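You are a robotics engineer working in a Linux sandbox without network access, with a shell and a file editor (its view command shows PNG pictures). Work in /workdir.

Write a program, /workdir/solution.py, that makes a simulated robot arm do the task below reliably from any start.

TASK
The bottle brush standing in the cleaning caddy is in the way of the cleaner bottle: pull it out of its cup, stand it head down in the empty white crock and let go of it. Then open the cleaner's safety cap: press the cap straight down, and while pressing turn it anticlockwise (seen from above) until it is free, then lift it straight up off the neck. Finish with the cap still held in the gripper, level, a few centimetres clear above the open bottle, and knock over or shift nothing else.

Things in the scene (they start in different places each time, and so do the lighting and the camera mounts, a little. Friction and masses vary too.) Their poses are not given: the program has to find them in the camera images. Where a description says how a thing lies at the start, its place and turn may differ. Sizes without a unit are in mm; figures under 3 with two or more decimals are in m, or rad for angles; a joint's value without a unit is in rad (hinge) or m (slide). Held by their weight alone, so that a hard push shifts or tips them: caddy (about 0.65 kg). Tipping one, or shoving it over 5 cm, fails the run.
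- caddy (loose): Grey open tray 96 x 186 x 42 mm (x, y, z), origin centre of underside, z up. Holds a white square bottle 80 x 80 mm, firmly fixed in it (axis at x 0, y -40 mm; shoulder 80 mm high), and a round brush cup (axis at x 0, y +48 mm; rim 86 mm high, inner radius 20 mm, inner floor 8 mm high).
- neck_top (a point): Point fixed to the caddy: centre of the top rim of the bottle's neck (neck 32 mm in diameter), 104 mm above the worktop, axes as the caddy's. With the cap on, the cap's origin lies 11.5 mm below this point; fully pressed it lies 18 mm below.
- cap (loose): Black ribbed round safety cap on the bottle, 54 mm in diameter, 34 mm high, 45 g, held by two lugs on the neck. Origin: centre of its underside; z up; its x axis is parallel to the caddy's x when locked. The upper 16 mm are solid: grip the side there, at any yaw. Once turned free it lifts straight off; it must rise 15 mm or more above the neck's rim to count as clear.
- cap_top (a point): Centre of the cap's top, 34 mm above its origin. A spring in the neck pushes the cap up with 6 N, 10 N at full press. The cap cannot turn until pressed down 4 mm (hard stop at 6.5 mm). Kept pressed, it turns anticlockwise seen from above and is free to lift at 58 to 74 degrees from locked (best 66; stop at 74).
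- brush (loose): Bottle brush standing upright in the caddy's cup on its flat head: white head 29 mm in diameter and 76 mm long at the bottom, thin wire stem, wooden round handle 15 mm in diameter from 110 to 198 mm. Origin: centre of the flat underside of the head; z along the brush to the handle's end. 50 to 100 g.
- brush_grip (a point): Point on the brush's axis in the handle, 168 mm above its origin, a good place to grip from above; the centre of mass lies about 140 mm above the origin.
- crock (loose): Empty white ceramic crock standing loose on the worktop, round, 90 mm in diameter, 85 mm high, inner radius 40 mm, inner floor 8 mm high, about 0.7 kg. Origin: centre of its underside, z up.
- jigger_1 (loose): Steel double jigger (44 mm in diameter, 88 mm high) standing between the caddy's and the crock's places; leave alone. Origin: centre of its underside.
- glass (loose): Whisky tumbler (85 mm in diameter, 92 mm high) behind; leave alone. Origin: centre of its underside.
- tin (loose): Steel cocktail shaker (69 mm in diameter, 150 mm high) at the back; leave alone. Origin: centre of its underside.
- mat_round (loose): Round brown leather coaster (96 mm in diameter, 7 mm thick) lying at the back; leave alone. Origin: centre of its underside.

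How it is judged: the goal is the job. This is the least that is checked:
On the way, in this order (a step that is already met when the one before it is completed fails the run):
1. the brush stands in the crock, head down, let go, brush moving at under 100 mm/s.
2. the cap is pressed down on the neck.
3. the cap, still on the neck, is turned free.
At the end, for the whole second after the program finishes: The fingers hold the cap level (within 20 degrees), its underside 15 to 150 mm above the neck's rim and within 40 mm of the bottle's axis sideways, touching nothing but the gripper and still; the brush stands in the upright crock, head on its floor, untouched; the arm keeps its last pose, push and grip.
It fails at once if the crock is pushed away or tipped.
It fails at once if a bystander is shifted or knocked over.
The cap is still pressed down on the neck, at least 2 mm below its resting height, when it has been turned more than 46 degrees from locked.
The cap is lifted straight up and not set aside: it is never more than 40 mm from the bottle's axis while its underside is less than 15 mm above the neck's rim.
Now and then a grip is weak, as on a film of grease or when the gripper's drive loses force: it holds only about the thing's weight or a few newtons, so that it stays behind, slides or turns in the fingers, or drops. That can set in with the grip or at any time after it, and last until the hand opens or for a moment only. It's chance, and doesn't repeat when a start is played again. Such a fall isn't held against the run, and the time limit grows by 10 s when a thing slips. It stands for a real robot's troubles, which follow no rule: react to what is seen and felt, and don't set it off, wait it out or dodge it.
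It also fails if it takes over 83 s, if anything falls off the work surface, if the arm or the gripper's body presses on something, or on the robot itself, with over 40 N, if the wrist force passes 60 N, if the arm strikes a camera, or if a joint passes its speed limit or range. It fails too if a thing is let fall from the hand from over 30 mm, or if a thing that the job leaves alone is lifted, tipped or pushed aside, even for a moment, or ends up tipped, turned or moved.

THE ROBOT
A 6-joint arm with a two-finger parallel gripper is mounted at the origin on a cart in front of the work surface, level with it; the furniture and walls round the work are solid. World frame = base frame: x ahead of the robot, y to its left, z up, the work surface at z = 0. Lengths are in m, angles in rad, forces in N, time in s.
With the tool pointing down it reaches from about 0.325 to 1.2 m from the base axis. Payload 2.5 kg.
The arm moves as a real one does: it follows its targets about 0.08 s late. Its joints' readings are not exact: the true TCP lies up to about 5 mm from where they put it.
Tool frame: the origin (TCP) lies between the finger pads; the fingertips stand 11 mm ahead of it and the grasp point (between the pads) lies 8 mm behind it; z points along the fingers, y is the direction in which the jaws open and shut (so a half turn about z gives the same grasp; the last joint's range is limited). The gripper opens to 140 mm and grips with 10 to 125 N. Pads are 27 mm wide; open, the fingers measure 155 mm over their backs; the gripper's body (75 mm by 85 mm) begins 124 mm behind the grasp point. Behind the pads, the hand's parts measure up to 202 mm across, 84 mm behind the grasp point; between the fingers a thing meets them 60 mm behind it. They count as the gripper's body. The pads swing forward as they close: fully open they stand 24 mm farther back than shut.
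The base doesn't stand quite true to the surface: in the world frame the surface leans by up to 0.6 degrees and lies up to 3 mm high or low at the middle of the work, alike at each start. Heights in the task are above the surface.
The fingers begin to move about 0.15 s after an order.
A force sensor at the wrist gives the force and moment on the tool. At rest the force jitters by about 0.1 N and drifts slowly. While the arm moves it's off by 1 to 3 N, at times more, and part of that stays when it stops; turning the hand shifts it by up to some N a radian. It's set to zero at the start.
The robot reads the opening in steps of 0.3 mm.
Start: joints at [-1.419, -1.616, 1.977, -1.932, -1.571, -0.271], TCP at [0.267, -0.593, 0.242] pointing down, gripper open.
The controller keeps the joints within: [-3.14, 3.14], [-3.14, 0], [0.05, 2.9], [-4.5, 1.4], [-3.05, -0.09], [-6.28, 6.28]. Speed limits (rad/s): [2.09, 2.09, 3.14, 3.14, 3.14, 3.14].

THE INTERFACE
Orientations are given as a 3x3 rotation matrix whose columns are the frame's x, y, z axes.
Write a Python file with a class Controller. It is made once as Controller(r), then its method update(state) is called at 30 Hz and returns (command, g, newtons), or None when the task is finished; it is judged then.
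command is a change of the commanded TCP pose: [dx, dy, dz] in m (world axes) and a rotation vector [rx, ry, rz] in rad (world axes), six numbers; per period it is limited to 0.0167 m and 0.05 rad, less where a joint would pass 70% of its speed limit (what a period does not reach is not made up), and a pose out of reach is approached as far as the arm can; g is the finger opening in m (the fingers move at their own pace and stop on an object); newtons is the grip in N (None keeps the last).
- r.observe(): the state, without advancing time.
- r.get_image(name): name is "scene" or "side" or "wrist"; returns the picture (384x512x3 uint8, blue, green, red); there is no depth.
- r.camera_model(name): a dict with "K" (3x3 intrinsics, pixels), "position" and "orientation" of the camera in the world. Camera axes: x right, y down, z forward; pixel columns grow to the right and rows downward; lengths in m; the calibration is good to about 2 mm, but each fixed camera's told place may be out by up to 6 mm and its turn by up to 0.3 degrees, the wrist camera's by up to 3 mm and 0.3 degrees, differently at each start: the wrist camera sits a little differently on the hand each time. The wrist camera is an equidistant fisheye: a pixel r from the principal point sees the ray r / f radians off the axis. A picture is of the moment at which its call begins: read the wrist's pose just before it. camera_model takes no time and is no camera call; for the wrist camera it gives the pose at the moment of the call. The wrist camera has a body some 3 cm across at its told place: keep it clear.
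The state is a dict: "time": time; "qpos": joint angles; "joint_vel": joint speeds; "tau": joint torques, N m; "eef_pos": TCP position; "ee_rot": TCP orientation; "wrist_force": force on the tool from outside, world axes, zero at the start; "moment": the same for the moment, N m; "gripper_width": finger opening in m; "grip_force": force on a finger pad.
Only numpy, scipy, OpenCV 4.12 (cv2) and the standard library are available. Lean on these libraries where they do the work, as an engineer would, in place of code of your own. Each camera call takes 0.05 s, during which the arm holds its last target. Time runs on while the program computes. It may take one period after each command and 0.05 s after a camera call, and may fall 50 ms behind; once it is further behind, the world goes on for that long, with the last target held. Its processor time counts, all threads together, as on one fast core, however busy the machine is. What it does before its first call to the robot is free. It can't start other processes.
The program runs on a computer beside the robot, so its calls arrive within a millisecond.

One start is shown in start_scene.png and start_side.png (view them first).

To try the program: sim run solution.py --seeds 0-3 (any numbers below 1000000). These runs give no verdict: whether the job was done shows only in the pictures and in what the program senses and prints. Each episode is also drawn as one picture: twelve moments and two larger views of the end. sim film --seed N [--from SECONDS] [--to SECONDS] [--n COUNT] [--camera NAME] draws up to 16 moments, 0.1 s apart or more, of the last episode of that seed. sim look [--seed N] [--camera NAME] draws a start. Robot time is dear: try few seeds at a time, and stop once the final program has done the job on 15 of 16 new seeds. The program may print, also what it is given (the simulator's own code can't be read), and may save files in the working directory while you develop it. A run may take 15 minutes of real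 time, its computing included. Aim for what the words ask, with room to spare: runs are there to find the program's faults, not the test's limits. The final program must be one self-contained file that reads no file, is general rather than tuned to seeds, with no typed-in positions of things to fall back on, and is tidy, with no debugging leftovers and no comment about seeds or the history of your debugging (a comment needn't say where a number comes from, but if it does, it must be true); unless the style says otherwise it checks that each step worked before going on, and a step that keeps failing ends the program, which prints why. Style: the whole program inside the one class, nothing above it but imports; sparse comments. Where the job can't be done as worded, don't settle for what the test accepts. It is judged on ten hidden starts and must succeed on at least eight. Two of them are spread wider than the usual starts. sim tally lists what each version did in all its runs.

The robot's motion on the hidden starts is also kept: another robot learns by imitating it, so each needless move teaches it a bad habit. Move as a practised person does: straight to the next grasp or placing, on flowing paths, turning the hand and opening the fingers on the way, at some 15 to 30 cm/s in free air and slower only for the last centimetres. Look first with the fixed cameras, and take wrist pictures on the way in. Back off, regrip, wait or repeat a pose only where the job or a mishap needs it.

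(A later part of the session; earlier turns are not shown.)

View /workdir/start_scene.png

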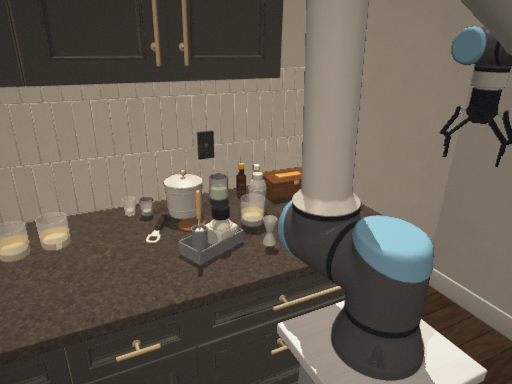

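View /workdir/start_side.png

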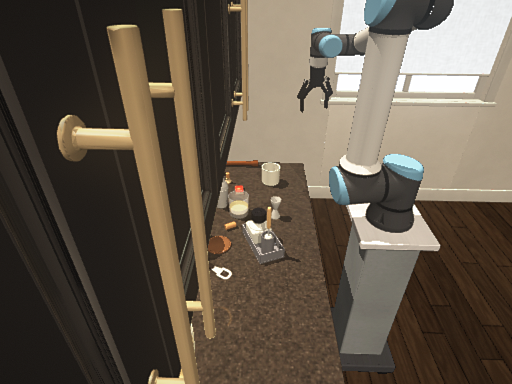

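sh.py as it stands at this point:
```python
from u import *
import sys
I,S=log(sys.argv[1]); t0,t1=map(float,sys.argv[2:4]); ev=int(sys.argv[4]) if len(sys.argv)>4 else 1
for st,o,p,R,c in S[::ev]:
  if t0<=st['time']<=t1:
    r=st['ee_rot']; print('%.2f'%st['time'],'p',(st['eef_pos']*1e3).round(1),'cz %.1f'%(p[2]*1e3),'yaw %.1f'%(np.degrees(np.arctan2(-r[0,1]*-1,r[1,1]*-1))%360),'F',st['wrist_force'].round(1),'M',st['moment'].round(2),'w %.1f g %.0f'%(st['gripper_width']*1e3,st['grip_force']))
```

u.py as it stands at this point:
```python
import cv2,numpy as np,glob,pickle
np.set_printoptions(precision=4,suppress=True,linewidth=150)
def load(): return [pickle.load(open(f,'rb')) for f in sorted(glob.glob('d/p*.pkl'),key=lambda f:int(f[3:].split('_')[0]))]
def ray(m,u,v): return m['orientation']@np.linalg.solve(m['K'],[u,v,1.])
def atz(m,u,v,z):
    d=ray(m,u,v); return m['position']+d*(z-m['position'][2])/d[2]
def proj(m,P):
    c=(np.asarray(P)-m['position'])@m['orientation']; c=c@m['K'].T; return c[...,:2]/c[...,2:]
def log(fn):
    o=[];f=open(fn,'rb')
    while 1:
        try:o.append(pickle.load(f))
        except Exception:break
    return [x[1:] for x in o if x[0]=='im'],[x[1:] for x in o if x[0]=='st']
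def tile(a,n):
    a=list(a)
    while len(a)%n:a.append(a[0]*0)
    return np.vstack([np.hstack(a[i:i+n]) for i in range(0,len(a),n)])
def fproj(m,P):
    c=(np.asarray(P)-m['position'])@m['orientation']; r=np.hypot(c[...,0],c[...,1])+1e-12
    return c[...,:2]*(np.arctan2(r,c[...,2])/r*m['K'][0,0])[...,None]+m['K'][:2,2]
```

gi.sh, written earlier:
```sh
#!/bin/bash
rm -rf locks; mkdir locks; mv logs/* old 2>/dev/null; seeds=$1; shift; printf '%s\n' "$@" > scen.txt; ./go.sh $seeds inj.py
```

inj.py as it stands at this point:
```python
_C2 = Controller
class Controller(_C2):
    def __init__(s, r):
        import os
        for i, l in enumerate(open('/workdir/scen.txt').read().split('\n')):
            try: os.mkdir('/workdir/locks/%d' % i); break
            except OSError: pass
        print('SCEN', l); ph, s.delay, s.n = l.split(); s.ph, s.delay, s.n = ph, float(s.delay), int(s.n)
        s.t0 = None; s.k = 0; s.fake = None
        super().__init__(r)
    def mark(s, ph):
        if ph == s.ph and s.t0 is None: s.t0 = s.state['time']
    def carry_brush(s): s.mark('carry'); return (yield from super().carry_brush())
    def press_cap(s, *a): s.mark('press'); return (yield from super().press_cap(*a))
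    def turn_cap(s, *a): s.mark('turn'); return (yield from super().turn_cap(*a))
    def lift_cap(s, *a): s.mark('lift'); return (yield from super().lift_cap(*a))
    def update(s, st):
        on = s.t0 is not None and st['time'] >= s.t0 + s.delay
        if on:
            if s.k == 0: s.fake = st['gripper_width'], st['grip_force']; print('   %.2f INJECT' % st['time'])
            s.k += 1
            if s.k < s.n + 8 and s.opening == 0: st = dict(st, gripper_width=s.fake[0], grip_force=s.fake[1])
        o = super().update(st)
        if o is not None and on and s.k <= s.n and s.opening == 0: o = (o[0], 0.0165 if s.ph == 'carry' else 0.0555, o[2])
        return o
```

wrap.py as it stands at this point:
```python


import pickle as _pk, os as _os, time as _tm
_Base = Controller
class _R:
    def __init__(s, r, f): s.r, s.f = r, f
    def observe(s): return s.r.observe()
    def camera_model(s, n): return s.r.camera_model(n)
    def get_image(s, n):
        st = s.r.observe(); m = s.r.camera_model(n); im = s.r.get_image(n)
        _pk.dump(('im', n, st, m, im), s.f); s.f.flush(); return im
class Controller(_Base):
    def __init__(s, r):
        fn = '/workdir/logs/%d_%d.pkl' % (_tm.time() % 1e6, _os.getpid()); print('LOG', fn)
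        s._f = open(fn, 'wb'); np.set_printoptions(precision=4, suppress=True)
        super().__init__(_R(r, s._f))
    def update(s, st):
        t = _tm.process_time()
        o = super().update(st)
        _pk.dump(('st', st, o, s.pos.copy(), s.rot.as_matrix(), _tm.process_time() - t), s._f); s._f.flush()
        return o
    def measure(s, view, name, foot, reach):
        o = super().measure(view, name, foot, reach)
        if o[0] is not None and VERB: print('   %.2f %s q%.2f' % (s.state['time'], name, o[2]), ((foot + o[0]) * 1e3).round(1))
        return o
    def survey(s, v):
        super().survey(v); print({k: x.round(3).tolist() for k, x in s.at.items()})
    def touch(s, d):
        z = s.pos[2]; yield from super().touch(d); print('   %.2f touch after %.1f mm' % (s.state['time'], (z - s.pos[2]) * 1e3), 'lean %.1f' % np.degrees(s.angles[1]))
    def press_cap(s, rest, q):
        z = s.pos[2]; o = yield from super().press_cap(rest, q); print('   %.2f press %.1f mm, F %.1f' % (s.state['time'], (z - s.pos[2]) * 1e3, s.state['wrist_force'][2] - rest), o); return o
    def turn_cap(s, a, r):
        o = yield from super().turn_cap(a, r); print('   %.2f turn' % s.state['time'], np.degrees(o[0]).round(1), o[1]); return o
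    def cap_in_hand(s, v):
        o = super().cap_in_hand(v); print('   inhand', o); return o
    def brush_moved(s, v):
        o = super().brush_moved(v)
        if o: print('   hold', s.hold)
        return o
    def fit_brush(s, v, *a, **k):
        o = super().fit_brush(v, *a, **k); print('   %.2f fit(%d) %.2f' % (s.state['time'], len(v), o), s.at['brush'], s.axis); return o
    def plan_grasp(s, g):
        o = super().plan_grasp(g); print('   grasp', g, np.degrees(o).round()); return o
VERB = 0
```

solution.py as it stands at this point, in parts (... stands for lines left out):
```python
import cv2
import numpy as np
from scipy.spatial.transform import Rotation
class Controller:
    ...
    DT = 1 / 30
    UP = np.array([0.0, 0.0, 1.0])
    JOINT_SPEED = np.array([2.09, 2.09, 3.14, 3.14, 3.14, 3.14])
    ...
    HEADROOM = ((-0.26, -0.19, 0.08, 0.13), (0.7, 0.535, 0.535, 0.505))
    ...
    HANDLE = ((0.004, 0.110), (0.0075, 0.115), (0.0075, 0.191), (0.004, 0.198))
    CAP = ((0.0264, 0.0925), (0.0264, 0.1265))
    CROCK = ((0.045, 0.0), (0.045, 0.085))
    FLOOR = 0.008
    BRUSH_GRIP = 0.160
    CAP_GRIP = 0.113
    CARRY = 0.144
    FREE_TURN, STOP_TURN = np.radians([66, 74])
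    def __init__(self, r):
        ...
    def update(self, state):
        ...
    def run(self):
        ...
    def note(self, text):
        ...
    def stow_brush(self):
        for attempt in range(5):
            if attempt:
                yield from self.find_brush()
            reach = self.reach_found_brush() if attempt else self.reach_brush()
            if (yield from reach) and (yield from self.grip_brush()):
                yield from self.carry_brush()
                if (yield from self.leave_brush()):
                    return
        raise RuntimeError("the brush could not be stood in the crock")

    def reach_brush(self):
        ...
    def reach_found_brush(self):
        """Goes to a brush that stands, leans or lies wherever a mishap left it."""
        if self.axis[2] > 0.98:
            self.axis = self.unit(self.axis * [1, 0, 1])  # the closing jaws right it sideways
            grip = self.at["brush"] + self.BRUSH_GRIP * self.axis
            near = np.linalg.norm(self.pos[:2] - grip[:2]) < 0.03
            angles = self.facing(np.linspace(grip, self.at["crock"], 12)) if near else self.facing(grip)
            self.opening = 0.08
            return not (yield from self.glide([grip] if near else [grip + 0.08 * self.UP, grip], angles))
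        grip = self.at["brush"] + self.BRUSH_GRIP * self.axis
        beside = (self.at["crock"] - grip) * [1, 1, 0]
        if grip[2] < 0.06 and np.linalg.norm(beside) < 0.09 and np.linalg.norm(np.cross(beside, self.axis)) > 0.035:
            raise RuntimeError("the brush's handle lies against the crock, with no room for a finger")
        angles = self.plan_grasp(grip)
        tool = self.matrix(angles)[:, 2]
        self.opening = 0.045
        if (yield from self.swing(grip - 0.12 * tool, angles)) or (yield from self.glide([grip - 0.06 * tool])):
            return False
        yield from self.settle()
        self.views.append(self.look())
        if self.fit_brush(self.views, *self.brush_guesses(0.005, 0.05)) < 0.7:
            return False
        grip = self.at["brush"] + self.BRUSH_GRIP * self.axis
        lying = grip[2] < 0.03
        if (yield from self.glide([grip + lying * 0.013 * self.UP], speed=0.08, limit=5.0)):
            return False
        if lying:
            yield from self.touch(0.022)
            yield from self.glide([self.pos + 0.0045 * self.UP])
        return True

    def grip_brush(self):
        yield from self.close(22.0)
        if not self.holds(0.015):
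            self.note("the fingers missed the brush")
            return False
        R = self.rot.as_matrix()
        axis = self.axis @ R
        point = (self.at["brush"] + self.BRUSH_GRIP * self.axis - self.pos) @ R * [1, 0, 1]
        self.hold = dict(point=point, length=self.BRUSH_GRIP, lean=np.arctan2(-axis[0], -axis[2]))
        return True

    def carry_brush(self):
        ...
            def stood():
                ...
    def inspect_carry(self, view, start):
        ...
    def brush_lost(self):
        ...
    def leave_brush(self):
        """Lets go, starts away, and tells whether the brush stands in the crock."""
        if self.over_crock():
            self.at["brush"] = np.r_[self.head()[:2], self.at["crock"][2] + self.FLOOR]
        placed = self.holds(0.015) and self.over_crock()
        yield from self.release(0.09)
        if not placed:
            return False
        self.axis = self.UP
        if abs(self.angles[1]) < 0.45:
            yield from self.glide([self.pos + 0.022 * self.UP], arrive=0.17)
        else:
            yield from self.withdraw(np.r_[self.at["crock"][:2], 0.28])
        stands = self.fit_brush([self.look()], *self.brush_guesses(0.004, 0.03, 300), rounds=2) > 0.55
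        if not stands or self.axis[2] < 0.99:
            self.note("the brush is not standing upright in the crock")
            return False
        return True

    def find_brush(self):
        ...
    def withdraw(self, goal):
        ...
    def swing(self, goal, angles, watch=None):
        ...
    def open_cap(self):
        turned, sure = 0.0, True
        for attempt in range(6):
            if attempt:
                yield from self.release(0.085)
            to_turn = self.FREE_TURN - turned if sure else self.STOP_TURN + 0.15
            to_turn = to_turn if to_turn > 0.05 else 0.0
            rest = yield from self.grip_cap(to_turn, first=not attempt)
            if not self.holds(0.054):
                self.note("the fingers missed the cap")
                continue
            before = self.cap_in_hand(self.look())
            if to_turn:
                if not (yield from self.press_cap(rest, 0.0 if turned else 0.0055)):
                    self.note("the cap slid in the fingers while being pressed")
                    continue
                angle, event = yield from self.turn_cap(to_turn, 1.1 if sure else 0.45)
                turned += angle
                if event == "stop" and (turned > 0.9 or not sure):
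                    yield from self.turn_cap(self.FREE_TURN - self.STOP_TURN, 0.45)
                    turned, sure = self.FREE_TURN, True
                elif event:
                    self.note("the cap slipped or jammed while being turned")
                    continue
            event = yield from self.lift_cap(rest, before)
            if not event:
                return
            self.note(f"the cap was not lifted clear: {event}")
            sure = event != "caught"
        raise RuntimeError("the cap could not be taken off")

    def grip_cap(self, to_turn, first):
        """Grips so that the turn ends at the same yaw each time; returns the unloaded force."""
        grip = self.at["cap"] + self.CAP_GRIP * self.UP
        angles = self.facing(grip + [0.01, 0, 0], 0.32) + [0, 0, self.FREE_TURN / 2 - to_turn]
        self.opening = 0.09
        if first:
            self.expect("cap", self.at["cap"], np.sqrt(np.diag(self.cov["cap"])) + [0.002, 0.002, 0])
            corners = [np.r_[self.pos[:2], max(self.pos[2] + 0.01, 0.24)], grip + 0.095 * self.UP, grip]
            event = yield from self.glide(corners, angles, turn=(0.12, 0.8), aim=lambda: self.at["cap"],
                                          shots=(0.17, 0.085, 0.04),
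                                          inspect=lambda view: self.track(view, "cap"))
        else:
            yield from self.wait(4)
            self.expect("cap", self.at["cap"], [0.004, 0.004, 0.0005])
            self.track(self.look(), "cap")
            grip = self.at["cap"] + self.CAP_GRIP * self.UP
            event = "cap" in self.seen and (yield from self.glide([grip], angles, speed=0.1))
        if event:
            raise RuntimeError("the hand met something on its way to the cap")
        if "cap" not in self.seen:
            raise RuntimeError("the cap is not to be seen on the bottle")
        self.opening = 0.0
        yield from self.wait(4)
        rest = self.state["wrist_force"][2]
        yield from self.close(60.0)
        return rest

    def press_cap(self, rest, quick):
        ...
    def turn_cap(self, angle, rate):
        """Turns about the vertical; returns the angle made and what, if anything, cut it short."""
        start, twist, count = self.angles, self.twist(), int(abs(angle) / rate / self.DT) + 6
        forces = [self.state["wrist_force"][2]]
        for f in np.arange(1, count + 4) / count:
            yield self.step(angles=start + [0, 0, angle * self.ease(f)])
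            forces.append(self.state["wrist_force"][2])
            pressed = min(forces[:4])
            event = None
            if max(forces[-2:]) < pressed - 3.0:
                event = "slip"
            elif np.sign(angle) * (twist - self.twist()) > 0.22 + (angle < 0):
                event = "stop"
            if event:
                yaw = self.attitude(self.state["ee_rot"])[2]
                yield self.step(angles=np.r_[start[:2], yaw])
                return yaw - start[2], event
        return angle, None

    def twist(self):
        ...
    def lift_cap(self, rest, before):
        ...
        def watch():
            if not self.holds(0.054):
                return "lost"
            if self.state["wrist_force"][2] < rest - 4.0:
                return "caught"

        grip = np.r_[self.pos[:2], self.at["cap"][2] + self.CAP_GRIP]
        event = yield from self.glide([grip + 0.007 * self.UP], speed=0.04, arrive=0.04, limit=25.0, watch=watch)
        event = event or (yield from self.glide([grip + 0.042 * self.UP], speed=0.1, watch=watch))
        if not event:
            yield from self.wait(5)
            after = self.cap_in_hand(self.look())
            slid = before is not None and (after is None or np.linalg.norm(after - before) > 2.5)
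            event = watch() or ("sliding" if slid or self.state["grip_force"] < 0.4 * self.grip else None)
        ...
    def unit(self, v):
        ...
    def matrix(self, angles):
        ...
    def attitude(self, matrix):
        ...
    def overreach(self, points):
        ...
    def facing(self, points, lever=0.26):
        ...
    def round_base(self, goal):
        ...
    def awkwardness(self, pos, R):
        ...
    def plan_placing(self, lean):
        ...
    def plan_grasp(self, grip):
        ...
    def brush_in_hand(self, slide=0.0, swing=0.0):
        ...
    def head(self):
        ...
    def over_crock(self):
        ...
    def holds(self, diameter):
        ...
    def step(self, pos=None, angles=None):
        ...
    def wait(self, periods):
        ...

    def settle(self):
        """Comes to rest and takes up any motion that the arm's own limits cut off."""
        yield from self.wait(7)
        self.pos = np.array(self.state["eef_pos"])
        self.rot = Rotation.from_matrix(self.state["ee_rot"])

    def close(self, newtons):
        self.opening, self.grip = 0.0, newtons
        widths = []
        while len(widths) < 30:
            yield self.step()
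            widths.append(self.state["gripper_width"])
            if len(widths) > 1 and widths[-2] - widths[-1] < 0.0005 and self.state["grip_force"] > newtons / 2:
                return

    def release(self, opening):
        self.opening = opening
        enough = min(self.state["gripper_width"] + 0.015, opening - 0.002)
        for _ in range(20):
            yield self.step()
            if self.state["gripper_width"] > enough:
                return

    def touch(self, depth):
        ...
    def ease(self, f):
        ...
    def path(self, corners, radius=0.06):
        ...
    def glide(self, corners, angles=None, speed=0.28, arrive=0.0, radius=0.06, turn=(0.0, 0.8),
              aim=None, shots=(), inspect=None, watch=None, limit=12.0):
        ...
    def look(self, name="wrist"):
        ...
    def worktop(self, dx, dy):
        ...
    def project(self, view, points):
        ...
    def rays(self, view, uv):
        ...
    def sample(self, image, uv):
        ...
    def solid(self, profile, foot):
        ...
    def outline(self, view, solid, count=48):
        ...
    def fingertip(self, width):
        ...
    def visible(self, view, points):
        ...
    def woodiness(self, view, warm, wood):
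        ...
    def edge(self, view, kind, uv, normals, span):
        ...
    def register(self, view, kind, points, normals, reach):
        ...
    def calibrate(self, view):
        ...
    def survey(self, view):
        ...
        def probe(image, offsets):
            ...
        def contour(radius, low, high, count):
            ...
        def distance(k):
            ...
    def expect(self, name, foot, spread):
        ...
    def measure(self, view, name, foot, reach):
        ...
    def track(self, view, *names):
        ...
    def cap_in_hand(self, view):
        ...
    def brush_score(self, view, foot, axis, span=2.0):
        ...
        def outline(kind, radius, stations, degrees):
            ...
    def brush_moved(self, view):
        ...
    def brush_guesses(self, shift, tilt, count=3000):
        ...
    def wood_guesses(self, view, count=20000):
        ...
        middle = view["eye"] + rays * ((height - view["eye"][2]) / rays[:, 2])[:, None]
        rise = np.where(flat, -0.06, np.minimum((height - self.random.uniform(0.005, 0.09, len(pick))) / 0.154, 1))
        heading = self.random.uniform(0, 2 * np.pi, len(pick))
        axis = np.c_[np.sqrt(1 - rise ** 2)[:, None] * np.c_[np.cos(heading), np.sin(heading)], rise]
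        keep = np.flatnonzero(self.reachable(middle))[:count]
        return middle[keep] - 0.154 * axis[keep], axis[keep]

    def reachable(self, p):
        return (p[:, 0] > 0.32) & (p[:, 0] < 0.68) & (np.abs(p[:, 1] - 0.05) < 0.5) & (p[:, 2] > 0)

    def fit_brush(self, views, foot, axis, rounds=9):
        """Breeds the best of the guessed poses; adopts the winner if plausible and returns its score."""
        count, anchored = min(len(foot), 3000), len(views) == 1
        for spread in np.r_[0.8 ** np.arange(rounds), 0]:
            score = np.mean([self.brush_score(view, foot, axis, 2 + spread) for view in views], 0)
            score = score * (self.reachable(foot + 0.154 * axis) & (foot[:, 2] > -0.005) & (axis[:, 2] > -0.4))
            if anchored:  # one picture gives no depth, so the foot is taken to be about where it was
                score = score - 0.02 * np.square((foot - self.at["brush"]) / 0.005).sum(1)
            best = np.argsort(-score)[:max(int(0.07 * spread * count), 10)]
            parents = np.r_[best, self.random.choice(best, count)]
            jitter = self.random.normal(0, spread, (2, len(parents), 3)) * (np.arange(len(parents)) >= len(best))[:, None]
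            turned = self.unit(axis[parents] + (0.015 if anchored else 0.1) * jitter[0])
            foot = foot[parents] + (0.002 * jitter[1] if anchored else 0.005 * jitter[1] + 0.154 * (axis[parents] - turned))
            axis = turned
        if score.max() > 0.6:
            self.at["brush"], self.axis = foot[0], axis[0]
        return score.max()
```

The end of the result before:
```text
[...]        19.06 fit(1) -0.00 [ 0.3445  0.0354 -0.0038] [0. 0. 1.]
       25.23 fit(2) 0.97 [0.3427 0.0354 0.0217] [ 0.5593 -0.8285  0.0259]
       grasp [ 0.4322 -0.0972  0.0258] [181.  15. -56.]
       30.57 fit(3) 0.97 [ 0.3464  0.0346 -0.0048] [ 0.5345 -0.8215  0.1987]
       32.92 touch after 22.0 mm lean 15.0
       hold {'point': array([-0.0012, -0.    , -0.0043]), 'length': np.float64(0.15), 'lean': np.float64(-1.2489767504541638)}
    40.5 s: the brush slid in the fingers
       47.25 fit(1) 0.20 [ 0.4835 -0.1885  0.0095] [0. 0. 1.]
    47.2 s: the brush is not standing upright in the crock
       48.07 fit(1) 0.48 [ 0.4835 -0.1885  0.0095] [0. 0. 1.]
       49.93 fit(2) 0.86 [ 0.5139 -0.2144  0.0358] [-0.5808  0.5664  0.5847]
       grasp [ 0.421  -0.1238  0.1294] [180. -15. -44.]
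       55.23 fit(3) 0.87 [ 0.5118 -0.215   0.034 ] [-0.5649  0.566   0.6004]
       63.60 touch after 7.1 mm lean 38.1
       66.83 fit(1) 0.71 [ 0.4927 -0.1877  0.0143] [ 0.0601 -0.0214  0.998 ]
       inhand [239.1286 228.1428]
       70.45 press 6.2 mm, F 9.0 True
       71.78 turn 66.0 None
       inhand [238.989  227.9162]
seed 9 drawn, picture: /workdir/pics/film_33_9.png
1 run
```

```bash
cd /workdir; f=logs/220853_4465.pkl; python3 sh.py $f 17.3 18.3; echo; python3 sh.py $f 32.8 33.8 2; echo; python3 sh.py $f 40.4 44 3;  python3 -c "
from u import *
o=[]
I,S=log('$f')
for x in I:
   if 14<x[1]['time']<16 or 30<x[1]['time']<48:
    im=x[3].copy(); cv2.putText(im,'%.2f'%x[1]['time'],(5,20),0,.7,(0,255,0),2); o.append(im)
cv2.imwrite('d/m.png',tile(o[:12],4))"
```

View /workdir/d/m.png

```text
17.32 p [433.5 -95.1  15.9] cz 14.3 yaw 305.0 F [ 0.2 -0.  -1.1] M [-0.9  -0.51 -0.01] w 45.2 g 0
17.36 p [433.5 -95.1  15.4] cz 13.8 yaw 305.0 F [-0.1 -0.  -1. ] M [-0.89 -0.5  -0.  ] w 45.2 g 0
17.39 p [433.5 -95.1  14.9] cz 13.3 yaw 305.0 F [-0.   0.1 -0.8] M [-0.87 -0.48 -0.  ] w 45.2 g 0
17.43 p [433.5 -95.1  14.4] cz 14.5 yaw 305.0 F [-0.7  0.   6.1] M [-0.16  0.36  0.07] w 45.2 g 4
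17.46 p [433.6 -95.2  14.1] cz 16.2 yaw 305.0 F [-2.9  1.1 18.2] M [1.44 2.19 0.22] w 45.2 g 10
17.49 p [433.6 -95.2  14.3] cz 17.5 yaw 305.0 F [-2.2  1.5 12.5] M [1.01 1.5  0.12] w 45.2 g 7
17.52 p [433.5 -95.1  15. ] cz 15.0 yaw 305.0 F [-0.   0.  -1.3] M [-0.85 -0.47 -0.01] w 45.2 g 0
17.56 p [433.5 -95.1  15.9] cz 15.0 yaw 305.0 F [-0.3  0.3  0.4] M [-0.78 -0.38  0.01] w 45.2 g 0
17.59 p [433.7 -95.3  16.1] cz 15.0 yaw 305.0 F [ 0.5 -0.   0.5] M [-0.85 -0.52 -0.02] w 45.2 g 0
17.62 p [433.7 -95.3  15.7] cz 15.0 yaw 305.0 F [ 0.2  0.1 -0.9] M [-0.91 -0.52 -0.01] w 45.2 g 0
17.66 p [433.6 -95.2  15.3] cz 15.0 yaw 305.0 F [-0.   0.3 -0.9] M [-0.9  -0.5  -0.01] w 45.2 g 0
17.69 p [433.5 -95.2  15.1] cz 15.0 yaw 305.0 F [ 0.1  0.2 -0.9] M [-0.89 -0.49 -0.01] w 45.2 g 0
17.73 p [433.5 -95.2  15. ] cz 15.0 yaw 305.0 F [-0.1  0.2 -0.5] M [-0.91 -0.41  0.03] w 42.8 g 0
17.76 p [433.5 -95.2  15. ] cz 15.0 yaw 305.0 F [-4.1 -3.   5. ] M [-1.33  1.42  0.74] w 35.0 g 3
17.79 p [433.3 -95.4  15.1] cz 15.0 yaw 305.0 F [-9.1 -6.2 11.4] M [-1.67  3.54  1.56] w 27.0 g 6
17.82 p [433.2 -95.6  15.1] cz 15.0 yaw 305.1 F [-9.4 -6.2 11.8] M [-1.62  3.62  1.58] w 18.9 g 6
17.86 p [433.3 -95.7  15.2] cz 15.0 yaw 305.1 F [-8.7 -5.5 13.4] M [-1.19  3.68  1.51] w 13.1 g 25
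17.89 p [433.3 -95.7  15.2] cz 15.9 yaw 305.1 F [-9.4 -5.6 12. ] M [-1.35  3.58  1.52] w 13.1 g 25
17.93 p [433.3 -95.7  15.2] cz 17.6 yaw 305.1 F [-8.9 -5.7 10.9] M [-1.5   3.39  1.48] w 13.1 g 25
17.96 p [433.2 -95.6  15.5] cz 20.3 yaw 305.1 F [-3.4 -2.8  2.5] M [-1.49  0.94  0.63] w 13.1 g 24
17.99 p [433.3 -95.3  16.3] cz 16.3 yaw 305.0 F [ 0.4  0.4 -2.7] M [-1.04 -0.63 -0.02] w 13.1 g 23
18.02 p [433.3 -95.1  17.6] cz 16.3 yaw 305.0 F [-0.5  1.1 -0.1] M [-0.79 -0.37  0.02] w 13.1 g 23
18.06 p [433.7 -95.5  18. ] cz 16.3 yaw 305.0 F [ 0.9 -0.1  0.5] M [-0.92 -0.6  -0.04] w 13.1 g 23
18.09 p [433.7 -95.6  17.3] cz 16.3 yaw 305.0 F [ 0.2  0.1 -2. ] M [-1.03 -0.58 -0.02] w 13.1 g 23
18.12 p [433.5 -95.5  16.7] cz 16.3 yaw 305.0 F [-0.2  0.1 -2. ] M [-1.01 -0.56 -0.01] w 13.1 g 23
18.16 p [433.4 -95.4  16.4] cz 16.3 yaw 305.0 F [-0.3  0.4 -1.9] M [-0.99 -0.55 -0.  ] w 13.1 g 23
18.19 p [433.3 -95.3  16.3] cz 16.3 yaw 305.0 F [-0.2  0.6 -0.9] M [-0.88 -0.48 -0.01] w 15.5 g 0
18.23 p [433.3 -95.3  16.3] cz 16.3 yaw 305.0 F [ 0.   0.4 -0.7] M [-0.9  -0.49 -0.01] w 22.9 g 0
18.26 p [433.4 -95.4  16.3] cz 16.3 yaw 305.0 F [ 0.1  0.2 -0.8] M [-0.89 -0.5  -0.01] w 31.3 g 0
18.29 p [433.4 -95.4  16.3] cz 16.3 yaw 305.0 F [ 0.   0.3 -0.7] M [-0.9  -0.5  -0.01] w 39.8 g 0

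32.82 p [431.9 -96.8  20.6] cz 19.0 yaw 304.1 F [ 0.2  0.2 -0.6] M [-0.54 -0.3  -0.01] w 45.2 g 0
32.88 p [431.9 -96.8  19.6] cz 18.0 yaw 304.1 F [ 0.3  0.  -0.5] M [-0.54 -0.3  -0.01] w 45.2 g 0
32.95 p [431.9 -96.8  18.6] cz 20.3 yaw 304.1 F [ 0.1  0.1 -0.9] M [-0.58 -0.34 -0.01] w 45.2 g 0
33.02 p [431.7 -96.7  19. ] cz 22.3 yaw 304.0 F [ 0.1  0.4 -1.4] M [-0.56 -0.3  -0.  ] w 45.2 g 0
33.08 p [431.8 -96.8  21. ] cz 22.5 yaw 304.0 F [ 0.2  0.  -0.3] M [-0.53 -0.28 -0.  ] w 45.2 g 0
33.15 p [432.  -96.9  22.3] cz 22.5 yaw 304.1 F [ 0.1 -0.2 -0.3] M [-0.54 -0.31 -0.01] w 45.2 g 0
33.22 p [432.  -96.9  22.5] cz 22.5 yaw 304.1 F [ 0.2  0.1 -0.6] M [-0.55 -0.3  -0.  ] w 45.2 g 0
33.28 p [431.9 -96.9  22.5] cz 22.5 yaw 304.1 F [ 0.1  0.  -0.7] M [-0.56 -0.3  -0.  ] w 35.0 g 0
33.35 p [431.9 -96.8  22.5] cz 22.5 yaw 304.1 F [-0.1 -0.  -0.8] M [-0.49 -0.41 -0.03] w 18.5 g 0
33.42 p [432.  -96.9  22.5] cz 23.3 yaw 304.1 F [-0.2  0.5  0.9] M [-0.3  -0.21 -0.02] w 11.5 g 22
33.48 p [431.9 -96.8  22.8] cz 27.8 yaw 304.1 F [-0.  -0.2 -2.1] M [-0.63 -0.37 -0.01] w 11.5 g 21
33.55 p [431.6 -96.6  25.2] cz 35.8 yaw 304.0 F [ 0.1  0.6 -2.6] M [-0.67 -0.38 -0.  ] w 11.5 g 21
33.62 p [431.5 -96.6  31. ] cz 47.3 yaw 304.0 F [ 0.1  0.9 -3. ] M [-0.66 -0.38 -0.  ] w 11.5 g 21
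33.68 p [431.5 -96.6  40.5] cz 60.6 yaw 304.0 F [ 0.5  0.6 -2.6] M [-0.66 -0.38 -0.01] w 11.5 g 21
33.75 p [431.7 -96.6  52.7] cz 73.0 yaw 304.0 F [ 0.4  0.3 -0.4] M [-0.62 -0.35 -0.01] w 11.5 g 21

40.40 p [ 481.  -185.4  299.7] cz 280.6 yaw 130.0 F [-4.2 -0.6  2.5] M [-1.69 -1.33 -0.11] w 11.5 g 21
40.55 p [ 480.7 -185.1  274.9] cz 275.6 yaw 130.0 F [-4.4  0.2 -4.3] M [-2.27 -1.82 -0.09] w 11.5 g 21
40.65 p [ 480.6 -185.1  275.7] cz 279.3 yaw 130.0 F [-5.7  0.3  1.5] M [-1.68 -1.32 -0.07] w 11.5 g 21
40.75 p [ 481.  -185.3  279.5] cz 274.5 yaw 130.0 F [-4.1 -1.2  2.1] M [-1.73 -1.37 -0.12] w 11.5 g 21
40.85 p [ 480.7 -185.2  274.6] cz 271.4 yaw 130.0 F [-4.3 -1.3 -2.1] M [-2.19 -1.75 -0.08] w 11.5 g 21
41.00 p [ 480.8 -185.2  270.4] cz 261.6 yaw 130.0 F [-4.5 -0.7  2.3] M [-1.76 -1.38 -0.1 ] w 11.5 g 21
41.10 p [ 481.  -185.3  261.9] cz 243.9 yaw 130.0 F [-4.4  0.1  2.2] M [-1.78 -1.4  -0.1 ] w 11.5 g 21
41.20 p [ 481.  -185.3  245. ] cz 224.7 yaw 130.0 F [-4.7 -0.6  1.8] M [-1.91 -1.51 -0.09] w 11.5 g 21
41.30 p [ 480.8 -185.2  225.9] cz 208.1 yaw 130.0 F [-4.9 -0.5  0.3] M [-2.   -1.59 -0.09] w 11.5 g 21
41.40 p [ 480.8 -185.1  209.1] cz 194.1 yaw 130.0 F [-4.4  0.3 -0.1] M [-1.99 -1.59 -0.09] w 11.5 g 21
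41.50 p [ 480.8 -185.2  194.9] cz 182.6 yaw 130.0 F [-4.  -0.9  0.2] M [-1.99 -1.58 -0.09] w 11.5 g 21
41.60 p [ 480.8 -185.1  183.3] cz 173.8 yaw 130.0 F [-4.5 -1.3  0.5] M [-2.   -1.58 -0.1 ] w 11.5 g 21
41.70 p [ 480.8 -185.1  174.3] cz 167.6 yaw 130.0 F [-4.3 -0.9 -0.1] M [-1.99 -1.59 -0.1 ] w 11.5 g 21
41.80 p [ 480.5 -184.8  169. ] cz 169.9 yaw 130.0 F [-5.2  0.4 35.2] M [ 7.48  6.42 -0.06] w 11.5 g 22
41.90 p [ 480.6 -185.   170.1] cz 169.9 yaw 130.0 F [-4.2 -0.8  6.6] M [-0.46 -0.27 -0.08] w 11.5 g 21
42.00 p [ 480.7 -185.1  170.1] cz 169.9 yaw 130.0 F [-4.6 -0.6  5.2] M [-0.74 -0.52 -0.08] w 11.5 g 21
42.15 p [ 480.7 -185.   170.1] cz 170.1 yaw 130.0 F [-4.7 -0.6  5.4] M [-0.68 -0.48 -0.08] w 11.5 g 21
42.25 p [ 480.7 -185.   170.1] cz 170.1 yaw 130.0 F [-5.2  0.   2.6] M [-1.56 -1.21 -0.09] w 13.8 g 0
42.35 p [ 480.7 -185.1  169.9] cz 171.0 yaw 130.0 F [-4.7 -0.7  1. ] M [-1.76 -1.39 -0.08] w 38.1 g 0
42.45 p [ 482.4 -187.1  170.8] cz 174.4 yaw 130.0 F [-4.8  0.1  0.5] M [-1.75 -1.38 -0.09] w 63.0 g 0
42.55 p [ 488.5 -194.4  174.2] cz 182.3 yaw 130.0 F [-4.9  0.6 -0.1] M [-1.79 -1.41 -0.09] w 87.6 g 0
42.65 p [ 498.9 -206.8  181.8] cz 194.8 yaw 130.0 F [-4.3 -0.3  1. ] M [-1.85 -1.46 -0.1 ] w 90.0 g 0
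42.75 p [ 509.3 -219.2  193.8] cz 209.1 yaw 130.0 F [-3.9 -1.7  0.1] M [-1.83 -1.45 -0.1 ] w 90.0 g 0
42.85 p [ 516.5 -227.8  207.9] cz 223.3 yaw 130.0 F [-2.6 -0.7  1.1] M [-1.79 -1.41 -0.1 ] w 90.0 g 0
42.95 p [ 520.6 -232.6  222.1] cz 235.7 yaw 130.0 F [-3.8 -0.6  1.7] M [-1.75 -1.38 -0.1 ] w 90.0 g 0
43.05 p [ 522.5 -235.   234.7] cz 245.9 yaw 130.0 F [-4.5 -1.   0.8] M [-1.73 -1.36 -0.09] w 90.0 g 0
43.15 p [ 523.3 -235.8  245. ] cz 253.5 yaw 130.0 F [-4.2 -1.   1.1] M [-1.71 -1.35 -0.09] w 90.0 g 0
43.25 p [ 523.4 -236.   252.8] cz 258.4 yaw 130.0 F [-4.3 -0.4  1.5] M [-1.71 -1.35 -0.09] w 90.0 g 0
43.35 p [ 523.5 -236.   257.8] cz 260.3 yaw 130.0 F [-4.6 -0.4  1.7] M [-1.7  -1.34 -0.09] w 90.0 g 0
43.45 p [ 522.4 -236.   260. ] cz 261.2 yaw 130.0 F [-4.4 -0.5  1.4] M [-1.74 -1.39 -0.13] w 90.0 g 0
43.55 p [ 519.3 -236.   260.9] cz 262.1 yaw 130.0 F [-4.9 -1.   0.5] M [-1.75 -1.38 -0.09] w 90.0 g 0
43.65 p [ 516.  -236.   261.8] cz 263.0 yaw 130.0 F [-4.6 -0.9  1.3] M [-1.76 -1.39 -0.09] w 90.0 g 0
43.75 p [ 512.7 -236.   262.7] cz 263.9 yaw 130.0 F [-4.2 -0.8  1.4] M [-1.76 -1.39 -0.09] w 90.0 g 0
43.85 p [ 509.4 -236.   263.6] cz 264.8 yaw 130.0 F [-4.5 -0.5  1.2] M [-1.76 -1.39 -0.09] w 90.0 g 0
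43.95 p [ 506.1 -236.   264.5] cz 265.7 yaw 130.0 F [-4.4 -0.9  1. ] M [-1.76 -1.39 -0.09] w 90.0 g 0
```

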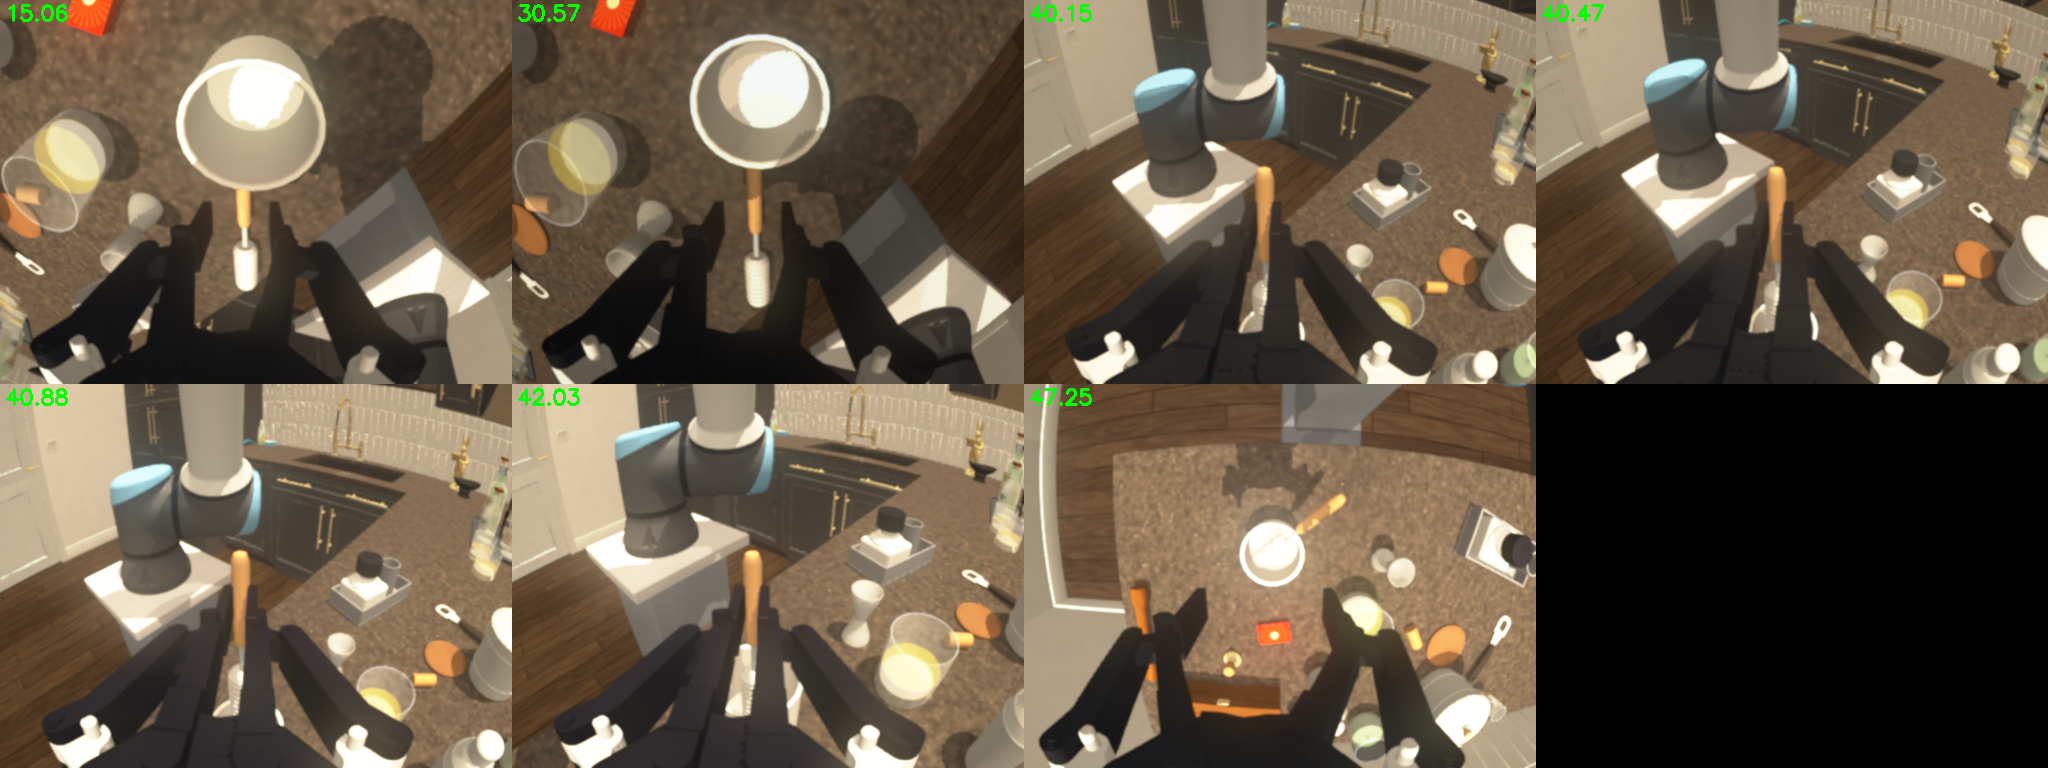

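```bash
cd /workdir; python3 - <<'E'
s=open('solution.py').read()
def rep(a,b):
    global s
    assert s.count(a)==1,(a,s.count(a)); s=s.replace(a,b)
def cut(a,b,new):
    global s
    i=s.index(a); j=s.index(b,i) if b else len(s); s=s[:i]+new+s[j:]
rep("self.glide([self.pos + 0.0045 * self.UP])","self.glide([self.pos + 0.0045 * self.UP], limit=np.inf)")
rep("lying = grip[2] < 0.03","lying = grip[2] < 0.015")
rep('''                yield from self.find_brush()
''','''                yield from self.find_brush()
                if self.brush_stands():
                    return
''')
rep('''        stands = self.fit_brush([self.look()], *self.brush_guesses(0.004, 0.03, 300), rounds=2) > 0.55
        if not stands or self.axis[2] < 0.99:
            self.note("the brush is not standing upright in the crock")
            return False
        return True
''','''        score = self.fit_brush([self.look()], *self.brush_guesses(0.004, 0.03, 300), rounds=2)
        if score < 0.55 or not self.brush_stands():
            self.note("the brush is not standing upright in the crock")
            return False
        return True

    def brush_stands(self):
        offset = self.at["brush"] - self.at["crock"]
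        return self.axis[2] > 0.99 and np.linalg.norm(offset[:2]) < 0.035 and offset[2] < 0.03
''')
rep('''        yield from self.close(22.0)
        if not self.holds(0.015):
            self.note("the fingers missed the brush")
''','''        if not (yield from self.close(22.0, 0.015)):
            self.note("the fingers got no firm hold of the brush")
''')
cut("    def close(self","    def release(",'''    def close(self, newtons, diameter):
        """Closes the fingers; tells whether they stopped firmly on a thing of this size."""
        self.opening, self.grip = 0.0, newtons
        widths = []
        while len(widths) < 9 or widths[-5] - widths[-1] > 0.0005:
            yield self.step()
            widths.append(self.state["gripper_width"])
            if len(widths) > 1 and widths[-2] - widths[-1] < 0.0005 and self.firm():
                break
        return self.firm() and self.holds(diameter)

''')
rep('''    # Motion
''','''    def firm(self):
        return self.state["grip_force"] > self.grip / 2

    # Motion
''')
rep('''            rest = yield from self.grip_cap(to_turn, first=not attempt)
            if not self.holds(0.054):
                self.note("the fingers missed the cap")
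''','''            yield from self.reach_cap(to_turn, first=not attempt)
            rest = self.state["wrist_force"][2]
            if not (yield from self.close(60.0, 0.054)):
                self.note("the fingers got no firm hold of the cap")
''')
rep('''    def grip_cap(self, to_turn, first):
        """Grips so that the turn ends at the same yaw each time; returns the unloaded force."""''','''    def reach_cap(self, to_turn, first):
        """Puts the fingers round the cap, wound back by the turn to come, and starts them closing."""''')
rep('''        yield from self.wait(4)
        rest = self.state["wrist_force"][2]
        yield from self.close(60.0)
        return rest
''','''        yield from self.wait(4)
''')
rep('''slid or self.state["grip_force"] < 0.4 * self.grip else''','''slid or not self.firm() else''')
rep('''elif np.sign(angle) * (twist - self.twist()) > 0.22 + (angle < 0):''','''elif angle > 0 and twist - self.twist() > 0.22:''')
rep('''        for spread in np.r_[0.8 ** np.arange(rounds), 0]:
''','''        for spread in np.r_[0.8 ** np.arange(rounds), 0]:
            foot, axis = self.lay_flat(foot, axis)
''')
rep('''    def reachable(self, p):''','''    def lay_flat(self, foot, axis):
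        """Puts the poses that are nearly down on the worktop at rest on it, on head and handle's end."""
        middle = foot + 0.154 * axis
        flat = ((middle[:, 2] < 0.035) & (foot[:, 2] < 0.05))[:, None]
        axis = np.where(flat, self.unit(axis * [1, 1, 0]) * 0.998 - 0.058 * self.UP, axis)
        return np.where(flat, middle * [1, 1, 0] + 0.01 * self.UP, middle) - 0.154 * axis, axis

    def reachable(self, p):''')
open('solution.py','w').write(s)
i=open('inj.py').read()
i=i.replace("def turn_cap(s, *a): s.mark('turn'); return (yield from super().turn_cap(*a))","""def turn_cap(s, a, r):
        s.mark('turn')
        if s.ph == 'short':
            s.ph = ''; print('   SHORT TURN'); yield from super().turn_cap(a * .6, r); return a, None
        return (yield from super().turn_cap(a, r))""")
open('inj.py','w').write(i)
E
cat > t7.py <<'E'
from u import *
for f in sorted(glob.glob('old/*')+glob.glob('logs/*'),key=lambda f:f.split('/')[1]):
    I,S=log(f)
    T=[st for st,o,p,R,c in S if .049<st['gripper_width']<.053 and st['grip_force']>40 and st['eef_pos'][2]<.115]
    yaw=np.unwrap([np.arctan2(t['ee_rot'][1,0],t['ee_rot'][0,0]) for t in T]) if T else []
    if len(T)<30: continue
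    k=np.flatnonzero(np.diff(yaw)>.002)
    tw=np.array([-t['moment']@t['ee_rot'][:,2] for t in T]); F=np.array([t['wrist_force'][2] for t in T]); a,b=k[0]-2,k[-1]
    print(f,'twist drop %.3f  force drop %.2f  dz %.2f'%(tw[a]-tw[a:b].min(),F[a:a+4].min()-np.maximum(F[a+1:b],F[a:b-1]).min(),1e3*np.ptp([t['eef_pos'][2] for t in T[a:b]])))
E
python3 t7.py; ./gi.sh 9,16,17 "carry 1.3 10" "carry 1.3 10" "short 0 0"
```

```text
old/217430_1687.pkl twist drop 0.071  force drop 0.76  dz 0.29
old/217431_1686.pkl twist drop 0.114  force drop 1.01  dz 0.34
old/219045_3814.pkl twist drop 0.173  force drop 0.17  dz 0.29
old/219045_3815.pkl twist drop 0.147  force drop 0.70  dz 0.32
old/219045_3816.pkl twist drop 0.062  force drop 0.79  dz 0.36
old/219212_3928.pkl twist drop 0.066  force drop 9.32  dz 6.21
old/219213_3922.pkl twist drop 0.064  force drop 0.42  dz 0.35
old/219213_3924.pkl twist drop 0.166  force drop 0.49  dz 0.34
old/219662_4095.pkl twist drop 0.091  force drop 0.94  dz 0.28
old/219662_4097.pkl twist drop 0.067  force drop 0.56  dz 0.26
old/219662_4101.pkl twist drop 0.099  force drop 0.38  dz 0.28
old/220213_4290.pkl twist drop 0.066  force drop 0.62  dz 0.29
old/220213_4293.pkl twist drop 0.117  force drop 0.40  dz 0.26
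old/220213_4294.pkl twist drop 0.071  force drop 0.40  dz 0.27
logs/220853_4465.pkl twist drop 0.065  force drop 0.55  dz 0.24
seed 9: ran (38.9 s, 0.48 s of it while the program computed)
  peaks (forces smoothed over 0.04 s; joint_speed as a share of its limit): {'wrist_N': 17.84, 'joint_speed': 0.49}
  printed:
    SCEN carry 1.3 10
    LOG /workdir/logs/221153_4558.pkl
    {'brush': [0.494, 0.318, 0.008], 'cap': [0.462, 0.23, 0.0], 'crock': [0.494, -0.178, 0.0]}
       6.18 INJECT
    6.8 s: the brush slipped out of the fingers
       7.78 fit(1) 0.17 [0.4932 0.2994 0.0081] [0. 0. 1.]
       9.62 fit(2) 1.00 [ 0.2884 -0.0341  0.0505] [ 0.7973 -0.5871 -0.1402]
       grasp [ 0.4159 -0.1281  0.0281] [177.  25. -37.]
       15.46 fit(3) 0.85 [ 0.2872 -0.0356  0.0189] [ 0.8034 -0.5927 -0.058 ]
       17.23 touch after 7.8 mm lean 24.8
       26.43 touch after 4.1 mm lean -68.5
       31.53 fit(1) 0.56 [ 0.4834 -0.1892  0.0088] [0. 0. 1.]
       inhand [239.131  228.0743]
       35.15 press 6.2 mm, F 9.5 True
       36.48 turn 66.0 None
       inhand [239.0593 227.9485]
seed 16: ran (20.65 s)
  peaks (forces smoothed over 0.04 s; joint_speed as a share of its limit): {'wrist_N': 23.43, 'joint_speed': 0.52}
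  printed:
    SCEN short 0 0
    LOG /workdir/logs/221154_4556.pkl
    {'brush': [0.466, 0.206, 0.008], 'cap': [0.45, 0.118, 0.0], 'crock': [0.454, -0.282, 0.0]}
       8.65 touch after 10.8 mm lean 0.0
       9.12 fit(1) 0.79 [ 0.4468 -0.2779  0.0079] [-0.0172  0.009   0.9998]
       inhand [236.7038 230.0096]
       12.70 press 6.1 mm, F 9.0 True
       SHORT TURN
       13.60 turn 39.6 None
    13.8 s: the cap was not lifted clear: caught
       inhand [236.5366 229.165 ]
       16.03 press 2.0 mm, F 9.3 True
       17.73 turn 38.1 stop
       18.33 turn -8.0 None
       inhand [236.6722 229.1815]
seed 17: stopped at 20.37 s: the arm or the gripper's body pressed on something with over 40 N (arm forearm on upper_right_c5) (20.37 s, 0.72 s of it while the program computed)
  peaks (forces smoothed over 0.04 s; joint_speed as a share of its limit): {'wrist_N': 26.84, 'joint_speed': 0.62}
  printed:
    SCEN carry 1.3 10
    LOG /workdir/logs/221154_4557.pkl
    {'brush': [0.534, -0.242, 0.008], 'cap': [0.514, -0.33, 0.0], 'crock': [0.462, 0.11, 0.0]}
       4.72 INJECT
    5.3 s: the brush slipped out of the fingers
       6.37 fit(1) 0.41 [0.4683 0.0944 0.0125] [0. 0. 1.]
       7.93 fit(2) 0.71 [0.6574 0.2709 0.0189] [-0.9531  0.297  -0.058 ]
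       9.42 fit(2) 0.82 [0.6611 0.2897 0.0189] [-0.9814  0.1829 -0.058 ]
       grasp [0.5041 0.319  0.0097] [ 181.   15. -190.]
       12.99 fit(3) 0.74 [0.661  0.2839 0.0189] [-0.9753  0.213  -0.058 ]
       14.54 touch after 7.2 mm lean 15.0
seed 9 drawn, picture: /workdir/pics/film_36_9.png
seed 16 drawn, picture: /workdir/pics/film_36_16.png
seed 17 drawn, picture: /workdir/pics/film_36_17.png
3 run
```

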